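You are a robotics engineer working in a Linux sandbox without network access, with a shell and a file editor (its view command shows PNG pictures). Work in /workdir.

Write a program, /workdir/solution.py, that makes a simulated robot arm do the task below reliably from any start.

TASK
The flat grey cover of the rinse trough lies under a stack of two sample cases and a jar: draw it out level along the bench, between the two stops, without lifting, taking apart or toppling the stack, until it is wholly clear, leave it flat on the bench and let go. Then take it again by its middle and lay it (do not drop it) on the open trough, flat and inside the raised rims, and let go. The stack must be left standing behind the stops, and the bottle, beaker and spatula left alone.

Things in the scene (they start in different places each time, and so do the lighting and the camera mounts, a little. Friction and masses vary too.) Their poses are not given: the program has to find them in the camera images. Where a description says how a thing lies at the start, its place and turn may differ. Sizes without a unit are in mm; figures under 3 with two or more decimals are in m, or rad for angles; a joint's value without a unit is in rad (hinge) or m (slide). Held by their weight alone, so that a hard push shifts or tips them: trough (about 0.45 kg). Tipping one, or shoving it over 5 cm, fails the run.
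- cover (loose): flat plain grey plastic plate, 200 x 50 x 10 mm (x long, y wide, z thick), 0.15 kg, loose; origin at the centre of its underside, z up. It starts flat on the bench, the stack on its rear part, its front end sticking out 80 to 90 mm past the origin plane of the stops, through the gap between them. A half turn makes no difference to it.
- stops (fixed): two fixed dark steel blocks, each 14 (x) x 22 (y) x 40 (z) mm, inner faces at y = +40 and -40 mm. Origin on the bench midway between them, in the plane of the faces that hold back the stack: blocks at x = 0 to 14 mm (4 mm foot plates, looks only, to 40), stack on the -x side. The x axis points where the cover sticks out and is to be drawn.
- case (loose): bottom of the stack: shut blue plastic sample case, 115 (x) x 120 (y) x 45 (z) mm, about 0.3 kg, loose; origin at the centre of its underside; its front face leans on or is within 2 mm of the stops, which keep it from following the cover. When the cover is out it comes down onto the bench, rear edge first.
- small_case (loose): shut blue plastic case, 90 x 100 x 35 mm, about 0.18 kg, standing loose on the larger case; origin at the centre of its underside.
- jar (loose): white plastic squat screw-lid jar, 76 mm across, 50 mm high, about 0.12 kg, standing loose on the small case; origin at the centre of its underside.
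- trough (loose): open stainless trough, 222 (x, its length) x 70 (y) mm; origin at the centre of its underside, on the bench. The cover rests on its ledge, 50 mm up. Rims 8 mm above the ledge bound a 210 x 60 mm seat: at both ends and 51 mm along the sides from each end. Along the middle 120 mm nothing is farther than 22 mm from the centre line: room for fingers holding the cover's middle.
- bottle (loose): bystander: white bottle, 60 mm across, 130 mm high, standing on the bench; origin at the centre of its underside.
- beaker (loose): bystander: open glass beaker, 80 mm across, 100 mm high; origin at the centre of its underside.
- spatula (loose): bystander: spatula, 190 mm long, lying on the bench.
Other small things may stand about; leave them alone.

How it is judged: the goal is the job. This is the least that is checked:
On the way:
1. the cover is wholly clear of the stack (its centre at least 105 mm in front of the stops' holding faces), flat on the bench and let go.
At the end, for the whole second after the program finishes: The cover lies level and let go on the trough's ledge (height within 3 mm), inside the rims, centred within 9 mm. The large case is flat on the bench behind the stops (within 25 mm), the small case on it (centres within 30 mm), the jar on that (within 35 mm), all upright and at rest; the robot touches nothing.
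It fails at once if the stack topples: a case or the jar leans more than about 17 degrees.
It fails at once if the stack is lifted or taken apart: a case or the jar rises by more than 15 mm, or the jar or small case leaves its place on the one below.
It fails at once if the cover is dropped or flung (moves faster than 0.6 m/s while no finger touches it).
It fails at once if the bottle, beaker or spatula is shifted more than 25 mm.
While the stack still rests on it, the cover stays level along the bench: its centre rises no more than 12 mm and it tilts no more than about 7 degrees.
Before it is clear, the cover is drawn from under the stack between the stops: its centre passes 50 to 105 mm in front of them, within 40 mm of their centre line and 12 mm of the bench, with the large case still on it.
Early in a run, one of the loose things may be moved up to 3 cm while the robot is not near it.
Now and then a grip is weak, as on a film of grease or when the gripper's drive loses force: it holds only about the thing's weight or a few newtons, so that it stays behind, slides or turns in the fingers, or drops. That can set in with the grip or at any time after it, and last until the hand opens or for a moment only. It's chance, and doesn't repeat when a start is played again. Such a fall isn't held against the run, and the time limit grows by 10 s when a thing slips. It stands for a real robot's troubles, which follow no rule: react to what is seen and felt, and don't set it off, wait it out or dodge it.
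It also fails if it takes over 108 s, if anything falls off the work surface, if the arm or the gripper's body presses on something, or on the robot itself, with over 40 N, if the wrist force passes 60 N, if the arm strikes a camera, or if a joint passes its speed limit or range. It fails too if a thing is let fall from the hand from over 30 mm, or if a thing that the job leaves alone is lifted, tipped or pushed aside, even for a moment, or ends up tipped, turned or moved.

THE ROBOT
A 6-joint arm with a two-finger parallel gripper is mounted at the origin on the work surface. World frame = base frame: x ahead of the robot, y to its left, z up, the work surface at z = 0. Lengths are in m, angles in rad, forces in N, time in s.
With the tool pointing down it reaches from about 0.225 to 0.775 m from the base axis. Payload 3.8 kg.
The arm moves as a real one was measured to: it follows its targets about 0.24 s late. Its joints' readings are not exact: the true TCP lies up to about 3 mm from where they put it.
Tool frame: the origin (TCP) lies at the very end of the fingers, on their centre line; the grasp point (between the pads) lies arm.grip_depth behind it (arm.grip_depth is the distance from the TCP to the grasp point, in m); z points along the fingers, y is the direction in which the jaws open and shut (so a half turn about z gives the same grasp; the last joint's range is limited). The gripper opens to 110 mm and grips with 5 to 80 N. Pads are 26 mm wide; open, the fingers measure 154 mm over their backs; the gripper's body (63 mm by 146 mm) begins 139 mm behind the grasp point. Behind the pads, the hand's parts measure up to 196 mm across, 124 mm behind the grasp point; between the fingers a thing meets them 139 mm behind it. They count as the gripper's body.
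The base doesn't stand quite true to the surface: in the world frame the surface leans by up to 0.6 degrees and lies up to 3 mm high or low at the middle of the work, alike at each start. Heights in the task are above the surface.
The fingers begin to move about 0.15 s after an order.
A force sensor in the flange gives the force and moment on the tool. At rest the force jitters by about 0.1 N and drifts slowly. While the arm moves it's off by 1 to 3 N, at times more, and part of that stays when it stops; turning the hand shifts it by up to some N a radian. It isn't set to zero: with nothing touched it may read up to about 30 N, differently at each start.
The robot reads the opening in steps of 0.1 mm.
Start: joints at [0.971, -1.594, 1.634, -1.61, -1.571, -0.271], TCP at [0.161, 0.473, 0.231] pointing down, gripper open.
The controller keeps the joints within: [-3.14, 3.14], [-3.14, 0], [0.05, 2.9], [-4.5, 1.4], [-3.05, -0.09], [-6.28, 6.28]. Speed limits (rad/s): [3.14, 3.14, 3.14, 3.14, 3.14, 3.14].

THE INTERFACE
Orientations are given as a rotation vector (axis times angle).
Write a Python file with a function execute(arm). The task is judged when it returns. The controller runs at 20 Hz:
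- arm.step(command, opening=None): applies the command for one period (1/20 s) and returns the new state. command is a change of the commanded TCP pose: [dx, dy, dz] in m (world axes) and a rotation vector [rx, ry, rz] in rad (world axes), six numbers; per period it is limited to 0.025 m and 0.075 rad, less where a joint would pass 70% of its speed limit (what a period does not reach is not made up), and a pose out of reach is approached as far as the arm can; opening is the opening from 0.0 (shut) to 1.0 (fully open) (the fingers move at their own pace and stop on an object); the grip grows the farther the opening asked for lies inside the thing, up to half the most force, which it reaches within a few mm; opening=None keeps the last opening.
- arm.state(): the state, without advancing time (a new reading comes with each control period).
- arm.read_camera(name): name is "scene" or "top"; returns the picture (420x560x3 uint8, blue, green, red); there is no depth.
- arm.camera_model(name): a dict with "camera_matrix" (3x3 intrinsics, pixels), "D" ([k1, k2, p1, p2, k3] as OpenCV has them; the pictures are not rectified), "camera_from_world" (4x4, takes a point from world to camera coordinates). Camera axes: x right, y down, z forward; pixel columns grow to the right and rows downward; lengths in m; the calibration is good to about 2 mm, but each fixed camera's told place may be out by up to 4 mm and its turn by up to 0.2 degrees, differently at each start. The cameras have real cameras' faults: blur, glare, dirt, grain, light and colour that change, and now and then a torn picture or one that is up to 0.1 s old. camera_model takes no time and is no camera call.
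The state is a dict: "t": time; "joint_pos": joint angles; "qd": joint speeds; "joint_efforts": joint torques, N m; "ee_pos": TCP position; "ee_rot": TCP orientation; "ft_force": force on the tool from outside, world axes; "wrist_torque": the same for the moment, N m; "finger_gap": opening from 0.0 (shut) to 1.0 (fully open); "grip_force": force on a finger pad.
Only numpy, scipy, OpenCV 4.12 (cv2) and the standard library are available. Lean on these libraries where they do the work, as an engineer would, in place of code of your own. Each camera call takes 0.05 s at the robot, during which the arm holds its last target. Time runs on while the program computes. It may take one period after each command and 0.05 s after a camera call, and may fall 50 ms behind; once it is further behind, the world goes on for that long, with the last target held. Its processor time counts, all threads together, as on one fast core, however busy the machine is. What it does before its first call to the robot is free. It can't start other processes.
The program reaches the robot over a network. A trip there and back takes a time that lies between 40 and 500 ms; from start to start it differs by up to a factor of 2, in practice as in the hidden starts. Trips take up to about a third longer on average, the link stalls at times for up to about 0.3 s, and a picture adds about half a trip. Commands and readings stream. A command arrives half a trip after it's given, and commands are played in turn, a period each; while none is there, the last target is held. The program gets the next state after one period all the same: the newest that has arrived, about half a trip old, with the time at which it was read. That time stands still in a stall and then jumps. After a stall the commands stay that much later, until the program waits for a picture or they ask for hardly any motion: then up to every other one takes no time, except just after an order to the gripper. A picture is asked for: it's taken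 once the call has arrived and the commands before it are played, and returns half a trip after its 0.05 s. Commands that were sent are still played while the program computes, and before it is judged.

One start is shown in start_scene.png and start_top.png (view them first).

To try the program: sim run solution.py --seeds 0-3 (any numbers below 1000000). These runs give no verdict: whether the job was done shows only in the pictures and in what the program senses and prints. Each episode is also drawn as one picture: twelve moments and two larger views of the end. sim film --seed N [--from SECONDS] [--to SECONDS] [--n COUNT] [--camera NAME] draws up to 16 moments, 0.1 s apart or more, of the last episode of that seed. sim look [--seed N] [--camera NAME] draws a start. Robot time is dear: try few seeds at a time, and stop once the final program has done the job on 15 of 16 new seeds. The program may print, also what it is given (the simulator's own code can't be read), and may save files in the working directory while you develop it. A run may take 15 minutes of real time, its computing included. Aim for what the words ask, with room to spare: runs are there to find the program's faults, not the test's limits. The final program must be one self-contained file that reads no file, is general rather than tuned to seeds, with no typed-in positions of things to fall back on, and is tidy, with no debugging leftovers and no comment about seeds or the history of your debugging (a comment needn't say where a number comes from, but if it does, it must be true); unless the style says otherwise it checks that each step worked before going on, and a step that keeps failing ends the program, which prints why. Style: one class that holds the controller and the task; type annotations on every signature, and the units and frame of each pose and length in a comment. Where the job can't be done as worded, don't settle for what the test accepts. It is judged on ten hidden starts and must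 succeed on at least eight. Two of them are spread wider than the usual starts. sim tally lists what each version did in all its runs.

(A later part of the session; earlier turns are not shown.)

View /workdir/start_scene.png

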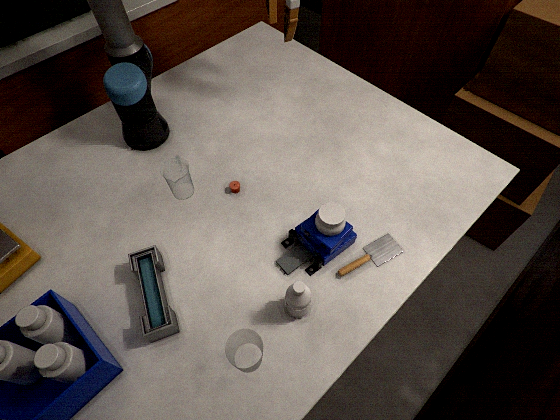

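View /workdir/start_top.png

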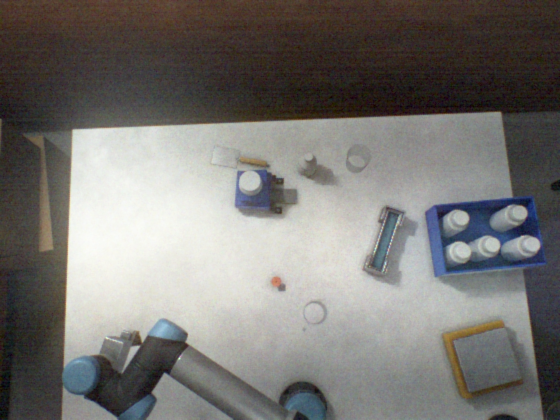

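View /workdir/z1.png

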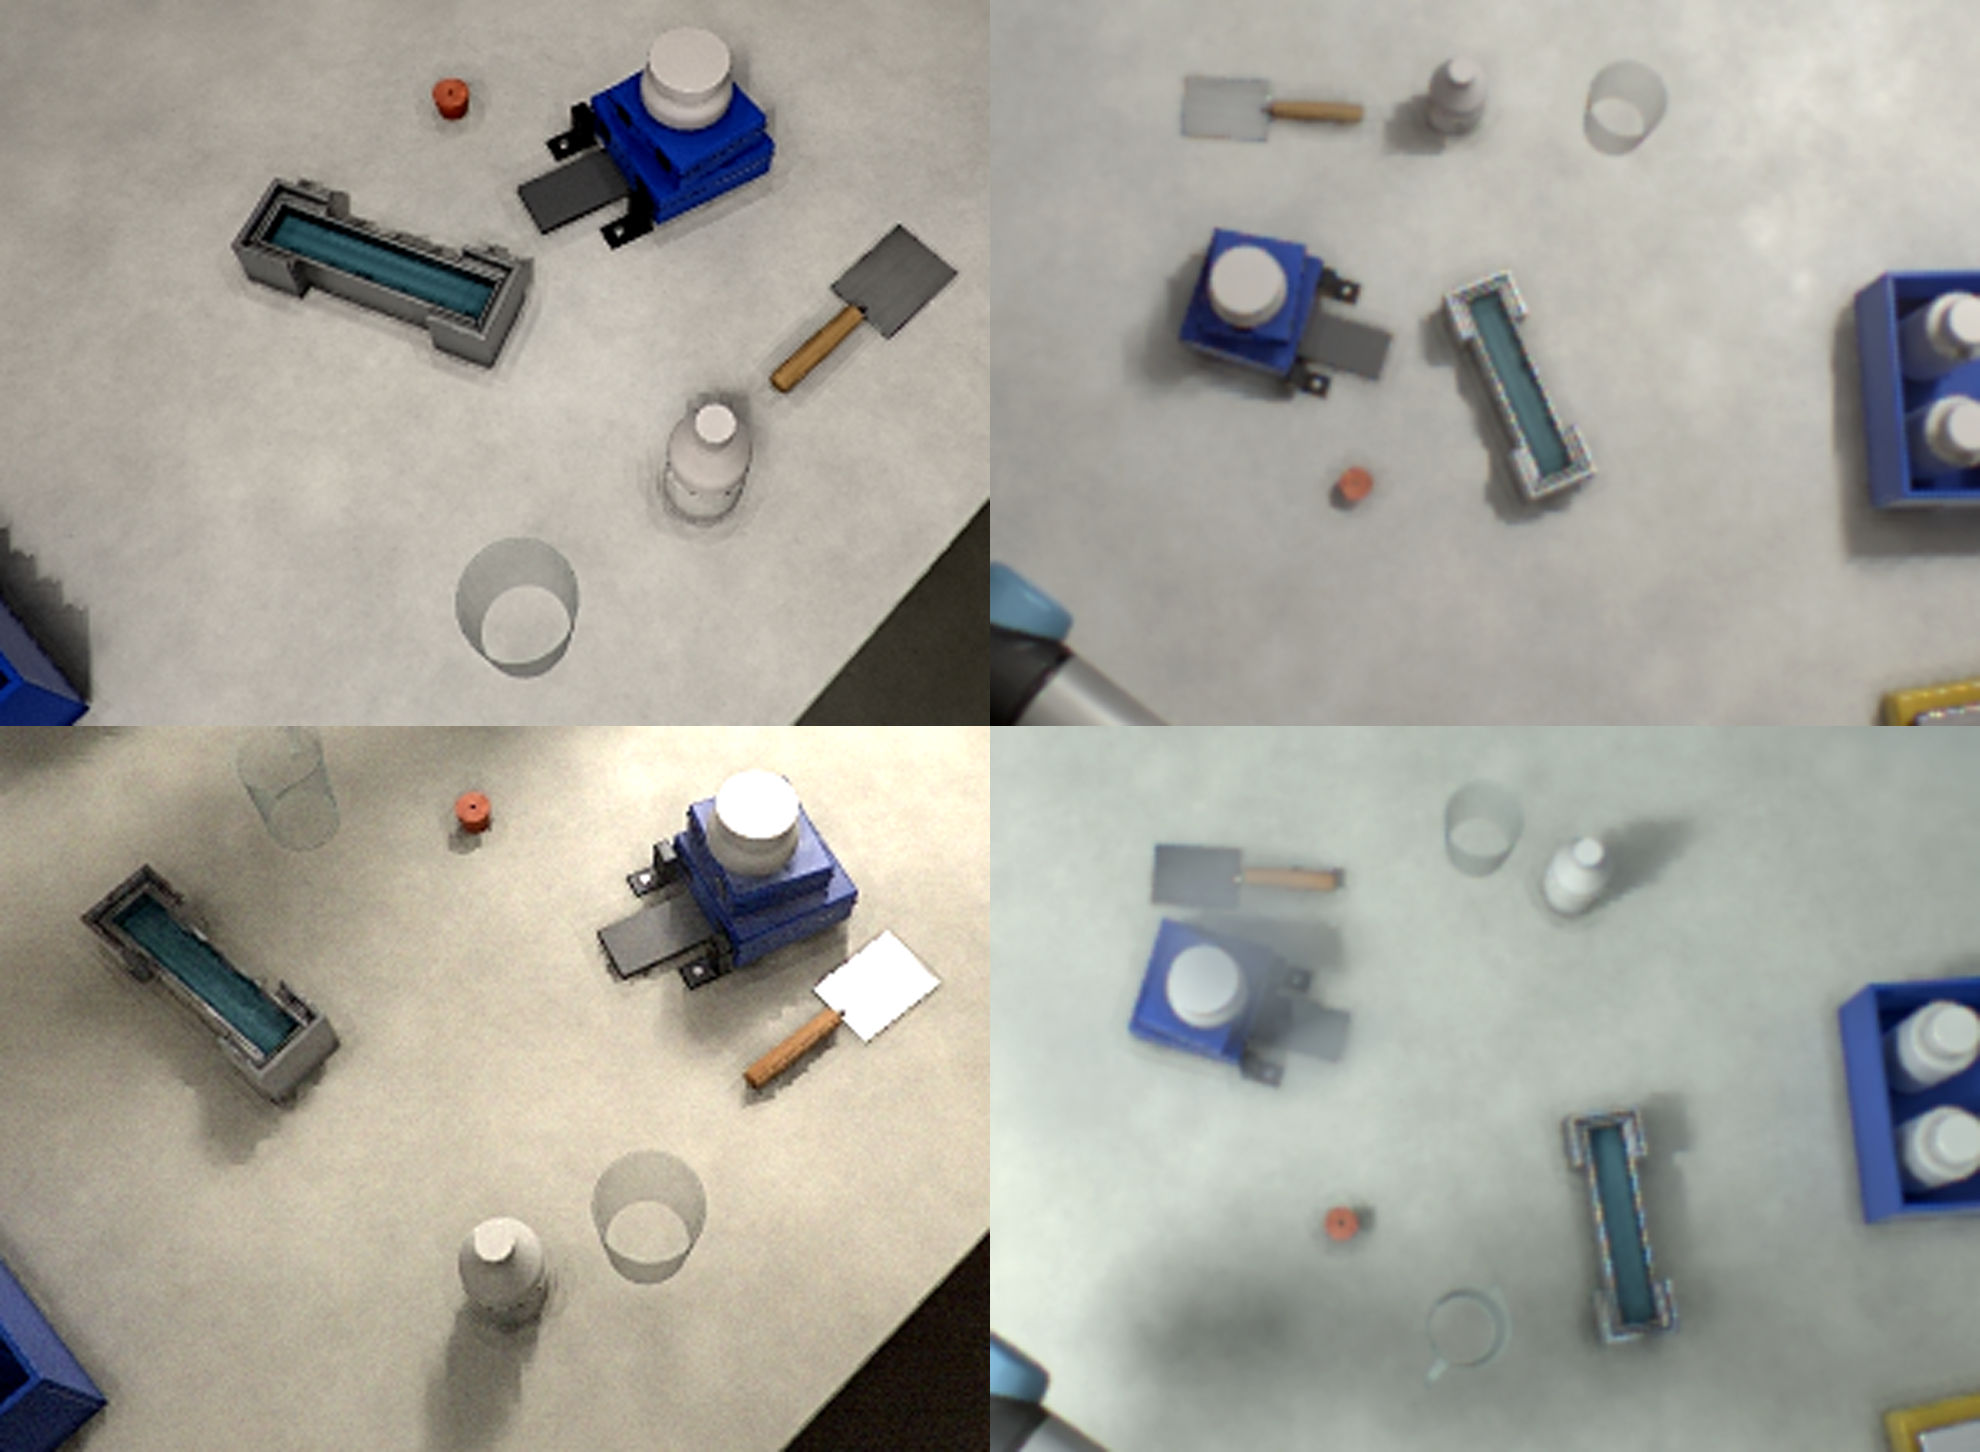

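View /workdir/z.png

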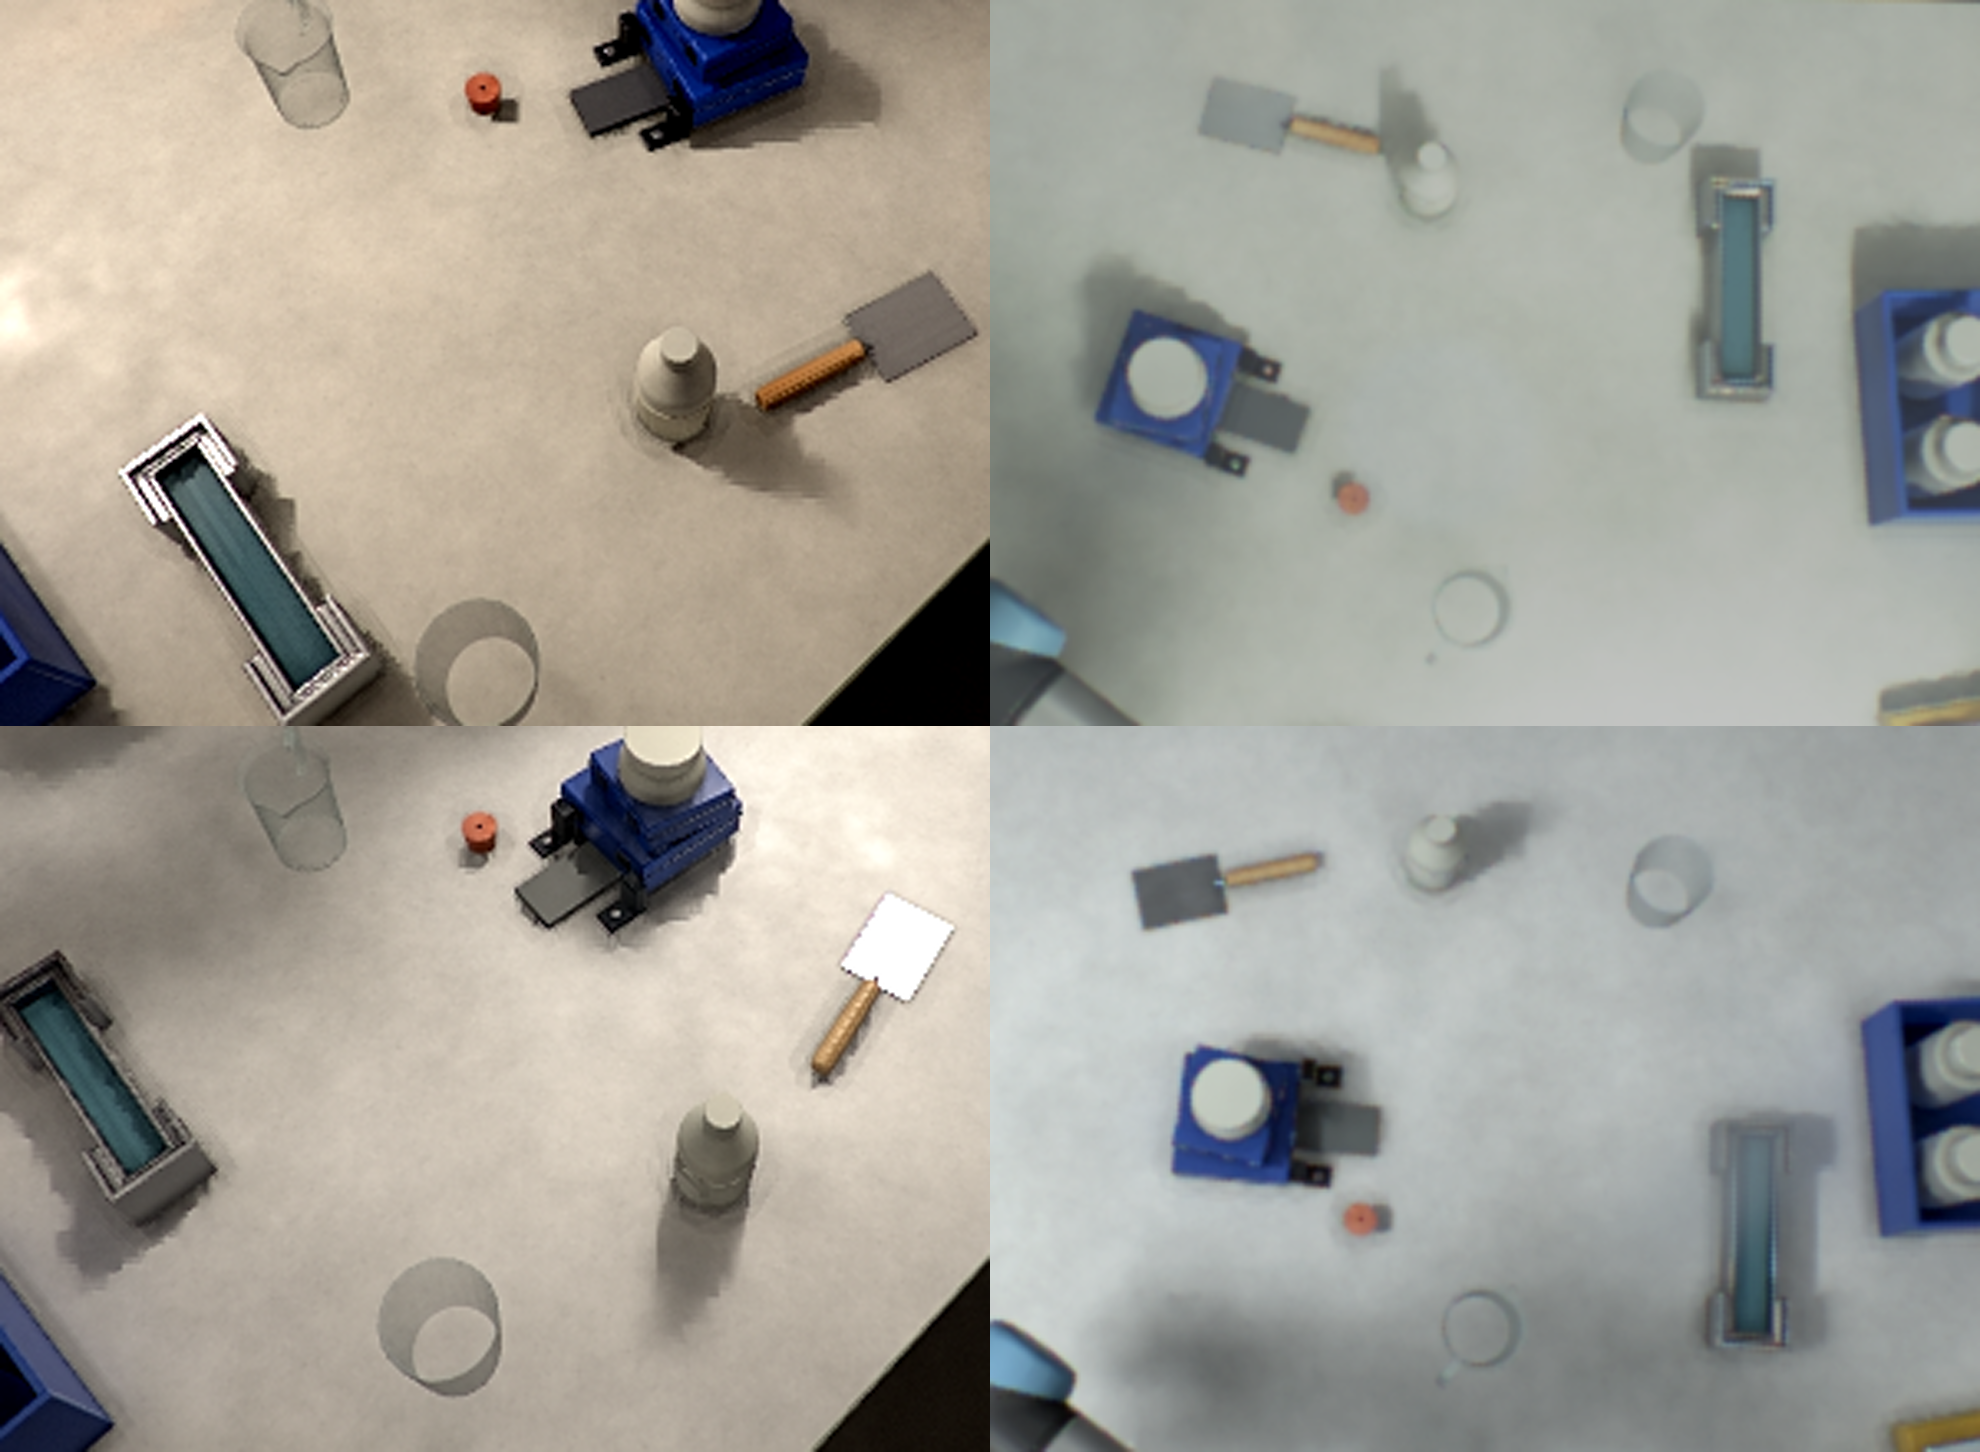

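```bash
cd /workdir; mkdir -p looks; for s in $(seq 100 159); do p=$(sim look --seed $s --camera top | awk '{print $2}'); mv $p looks/$s.png; done; python3 - <<'E'
import cv2,numpy as np
for k in range(2):
    T=[]
    for s in range(100+30*k,130+30*k):
        a=cv2.imread(f'looks/{s}.png'); a=a[120:350,150:450].astype(float); a=np.clip(a*170/np.median(a),0,255).astype(np.uint8); a=cv2.resize(a,None,fx=1.3,fy=1.3,interpolation=cv2.INTER_CUBIC); cv2.putText(a,str(s),(5,20),0,.7,(0,255,0),2); T.append(a)
    cv2.imwrite(f'm{k}.png',np.vstack([np.hstack(T[i:i+5]) for i in range(0,30,5)]))
E
```

View /workdir/m0.png

View /workdir/m1.png

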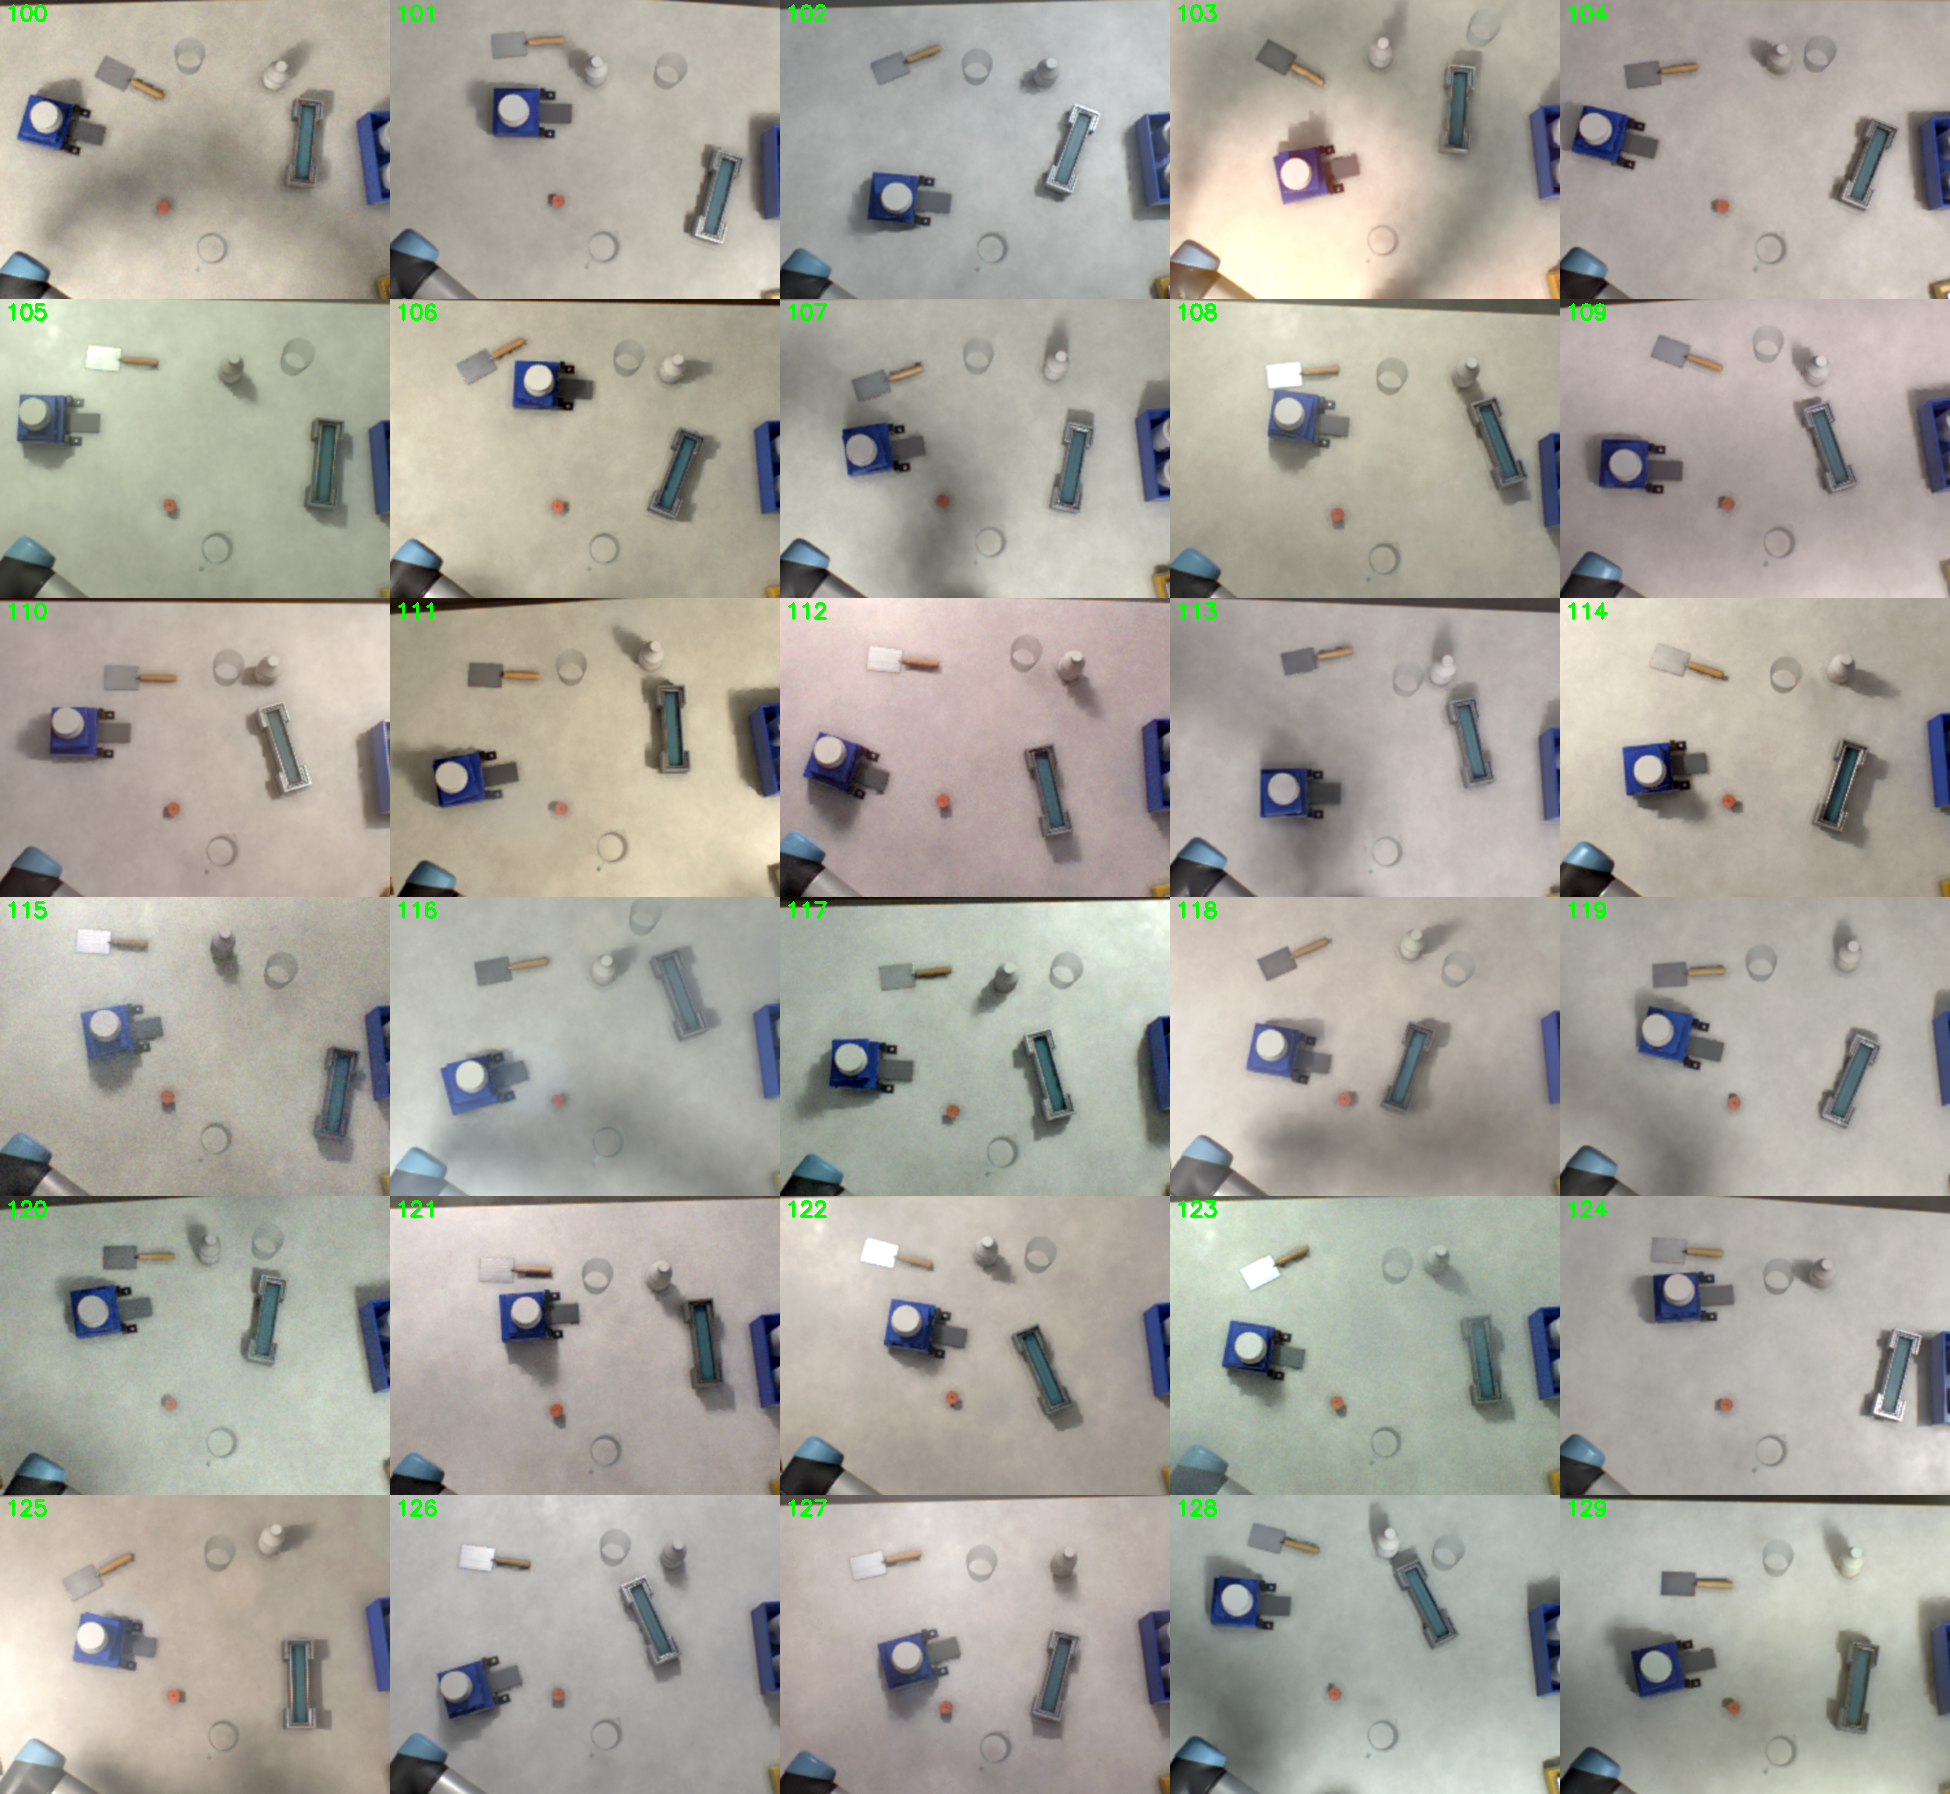

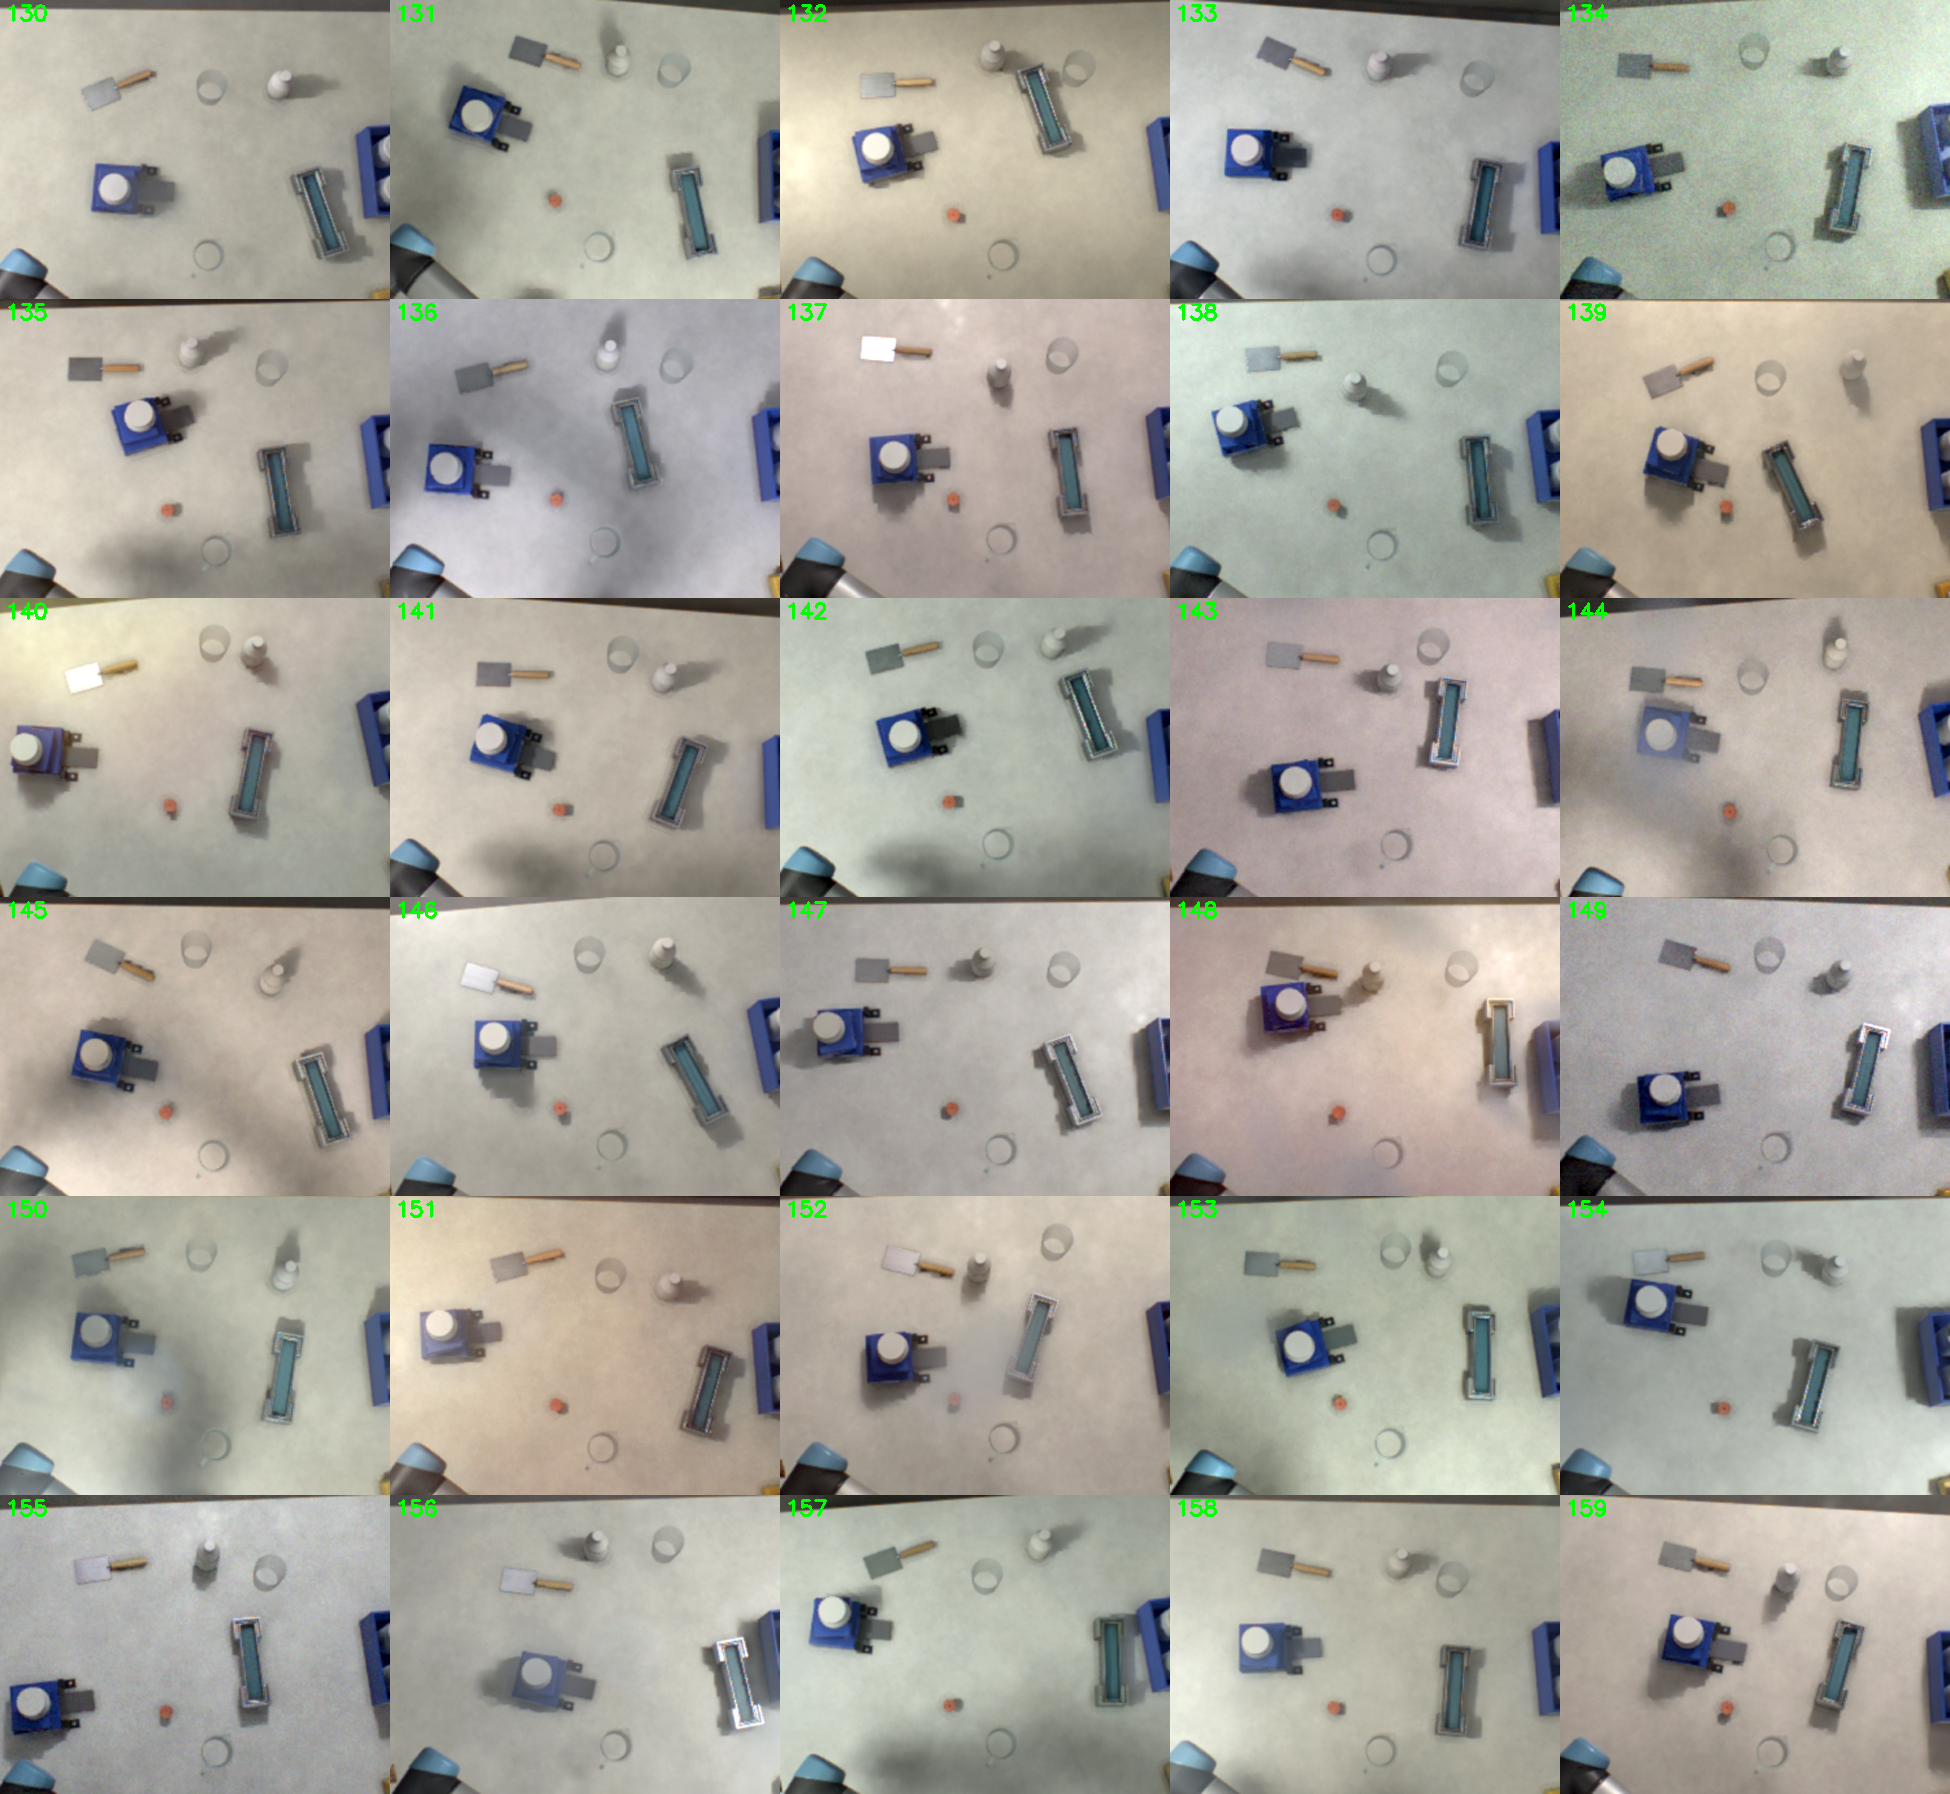

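```bash
cd /workdir; cat > exp1.py <<'E'
import numpy as np, pickle, cv2
from scipy.spatial.transform import Rotation as R
def execute(arm):
    s=arm.state(); p=s['ee_pos'].copy(); r=R.from_rotvec(s['ee_rot']); log=[]; imgs=[]
    def step(d=np.zeros(6),o=None):
        s=arm.step(d,o); log.append((p.copy(),s)); return s
    def move(q,yaw,T,o=None):
        nonlocal p,r
        r1=R.from_euler('z',yaw)*R.from_euler('x',np.pi); rv=(r1*r.inv()).as_rotvec(); dp=np.array(q)-p
        n=int(T*20); u=np.linspace(0,1,n+1); w=np.diff(u*u*(3-2*u))
        for k in w:
            p=p+dp*k; step(np.r_[dp*k,rv*k],o)
        r=r1
    def wait(n,o=None):
        for i in range(n): s=step(o=o)
        return s
    def pic(): imgs.append((arm.read_camera('scene'),arm.read_camera('top'),arm.state()))
    yaw=-np.pi/2
    move([0.55,0.02,0.23],yaw,2.5); move([0.55,0.02,0.012],yaw,1.5,0.65); wait(15); pic()
    for q,o in (([0.55,0.02],0.65),([0.55,0.02],0.2),([0.68,0.25],0.65)):
        if q[0]>0.6: move([0.55,0.02,0.2],yaw,1);move([*q,0.2],yaw,1.2)
        move([*q,0.008],yaw,1.2 if q[0]>.6 else .4,o); s=wait(16); f0=s['ft_force']
        for i in range(80):
            p=p+[0,0,-0.00025]; s=step(np.array([0,0,-0.00025,0,0,0]))
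            if s['ft_force'][2]-f0[2]>4: break
        wait(12)
        print(q,o,'f0',f0)
        for pp,s in log[-28::2]: print(round(s['t'],2),np.round(pp*1e3,2),np.round(s['ee_pos']*1e3,2),np.round(s['ft_force']-f0,1),round(s['finger_gap'],3))
        move([*q,0.008],yaw,.4)
    pic()
    pickle.dump(dict(log=log,imgs=imgs,models={n:arm.camera_model(n) for n in('scene','top')}),open('/workdir/exp1.pkl','wb'))
E
sim run exp1.py --seeds 0
```

```text
seed 0: stopped at 17.60 s: the force at the wrist passed 60 N (17.6 s)
  peaks (forces smoothed over 0.04 s; joint_speed as a share of its limit): {'wrist_N': 69.98, 'joint_speed': 0.31}
  printed:
    [0.55, 0.02] 0.65 f0 [  2.07418725   9.80663587 -15.52175031]
    8.06 [550.  20.   2.] [550.    20.     4.76] [ 0.2  0.1 -0.4] 0.65
    8.14 [550.   20.    1.5] [550.    20.     4.35] [-0.   0.1  0.2] 0.65
    8.26 [550.  20.   1.] [550.    20.     3.76] [ 0.4 -0.   0.1] 0.65
    8.33 [5.5e+02 2.0e+01 5.0e-01] [550.    20.     3.39] [-0.  -0.7 -0. ] 0.65
    8.46 [550.  20.  -0.] [550.    20.     2.76] [-0.1  0.1  0. ] 0.65
    8.55 [ 5.5e+02  2.0e+01 -5.0e-01] [550.    20.     2.31] [-0.4  0.  -0.3] 0.65
    8.65 [550.  20.  -1.] [550.03  19.99   1.83] [-0.3 -0.4  0.8] 0.65
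    8.75 [550.   20.   -1.5] [550.13  19.97   1.47] [-1.6  0.1  3.8] 0.65
    8.86 [550.    20.    -1.75] [550.24  19.96   1.16] [-3.3  0.3  8.4] 0.65
    8.96 [550.    20.    -1.75] [550.34  19.94   0.89] [-4.9  0.6 13.6] 0.65
    9.05 [550.    20.    -1.75] [550.42  19.93   0.67] [-7.3  0.6 17.8] 0.65
    9.15 [550.    20.    -1.75] [5.5051e+02 1.9910e+01 4.3000e-01] [-9.4  1.  23.3] 0.65
    9.25 [550.    20.    -1.75] [5.5059e+02 1.9900e+01 2.1000e-01] [-11.7   1.5  28.5] 0.65
    9.35 [550.    20.    -1.75] [5.5064e+02 1.9890e+01 1.0000e-01] [-12.6   1.5  31.1] 0.65
    [0.55, 0.02] 0.2 f0 [  1.64683455  10.14989953 -16.55083673]
    12.16 [550.    20.     2.25] [550.    20.     5.01] [ 0.4 -0.   0.4] 0.199
    12.25 [550.    20.     1.75] [550.    20.     4.56] [ 0.5 -0.1  0.6] 0.199
    12.36 [550.    20.     1.25] [550.    20.     4.01] [ 0.4 -0.4  0.3] 0.199
    12.43 [550.    20.     0.75] [550.    20.     3.64] [-0.1 -0.   0.6] 0.199
    12.56 [5.5e+02 2.0e+01 2.5e-01] [549.99  20.     3.01] [ 0.2 -0.2  0.7] 0.199
    12.64 [ 5.5e+02  2.0e+01 -2.5e-01] [550.   20.    2.6] [ 0.4 -0.3  1. ] 0.199
    12.76 [550.    20.    -0.75] [550.    20.     2.02] [ 0.4 -0.3  1.1] 0.199
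    12.86 [550.    20.    -1.25] [550.05  19.99   1.58] [-0.3 -0.2  3. ] 0.199
    12.96 [550.   20.   -1.5] [550.15  19.97   1.28] [-1.6 -0.1  7.8] 0.199
    13.04 [550.   20.   -1.5] [550.23  19.96   1.05] [-3.2  0.3 11.8] 0.199
    13.16 [550.   20.   -1.5] [550.34  19.94   0.75] [-5.6  0.3 17.2] 0.199
    13.24 [550.   20.   -1.5] [5.5042e+02 1.9930e+01 5.5000e-01] [-7.4  0.7 21.5] 0.199
    13.34 [550.   20.   -1.5] [5.505e+02 1.991e+01 3.300e-01] [-9.8  1.2 26.6] 0.199
    13.43 [550.   20.   -1.5] [5.5056e+02 1.9900e+01 2.2000e-01] [-11.4   1.4  29.4] 0.199
seed 0 drawn, picture: /workdir/pics/film_21_0.png
1 run
```

View /workdir/pics/film_21_0.png

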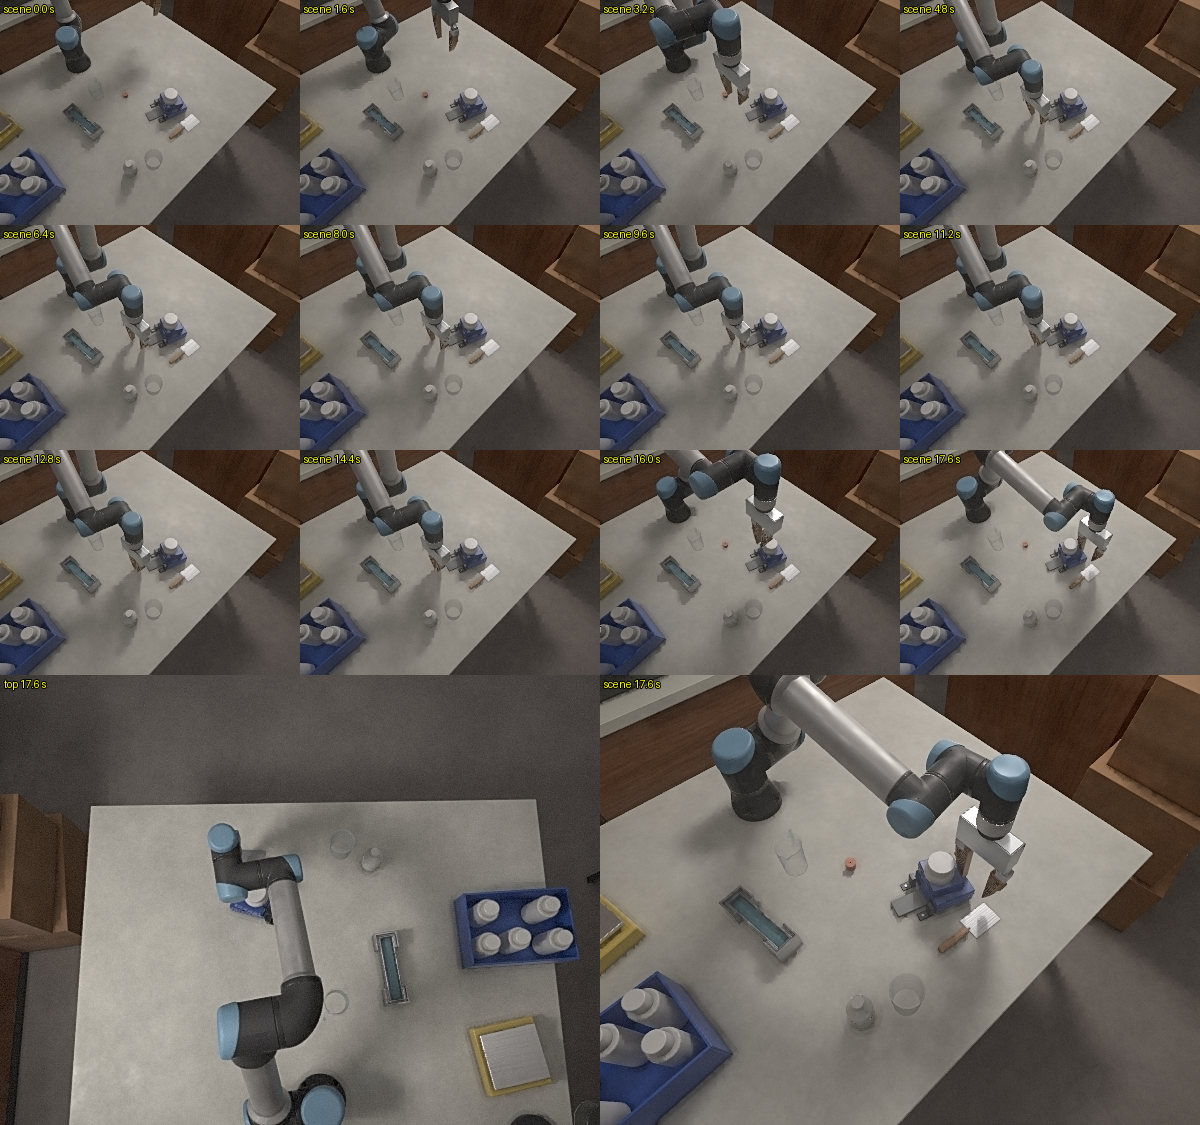

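```bash
cd /workdir; sim film --seed 0 --from 3.2 --to 6 --n 2 --camera scene
```

```text
picture: /workdir/pics/part_0_0.png
```

View /workdir/pics/part_0_0.png

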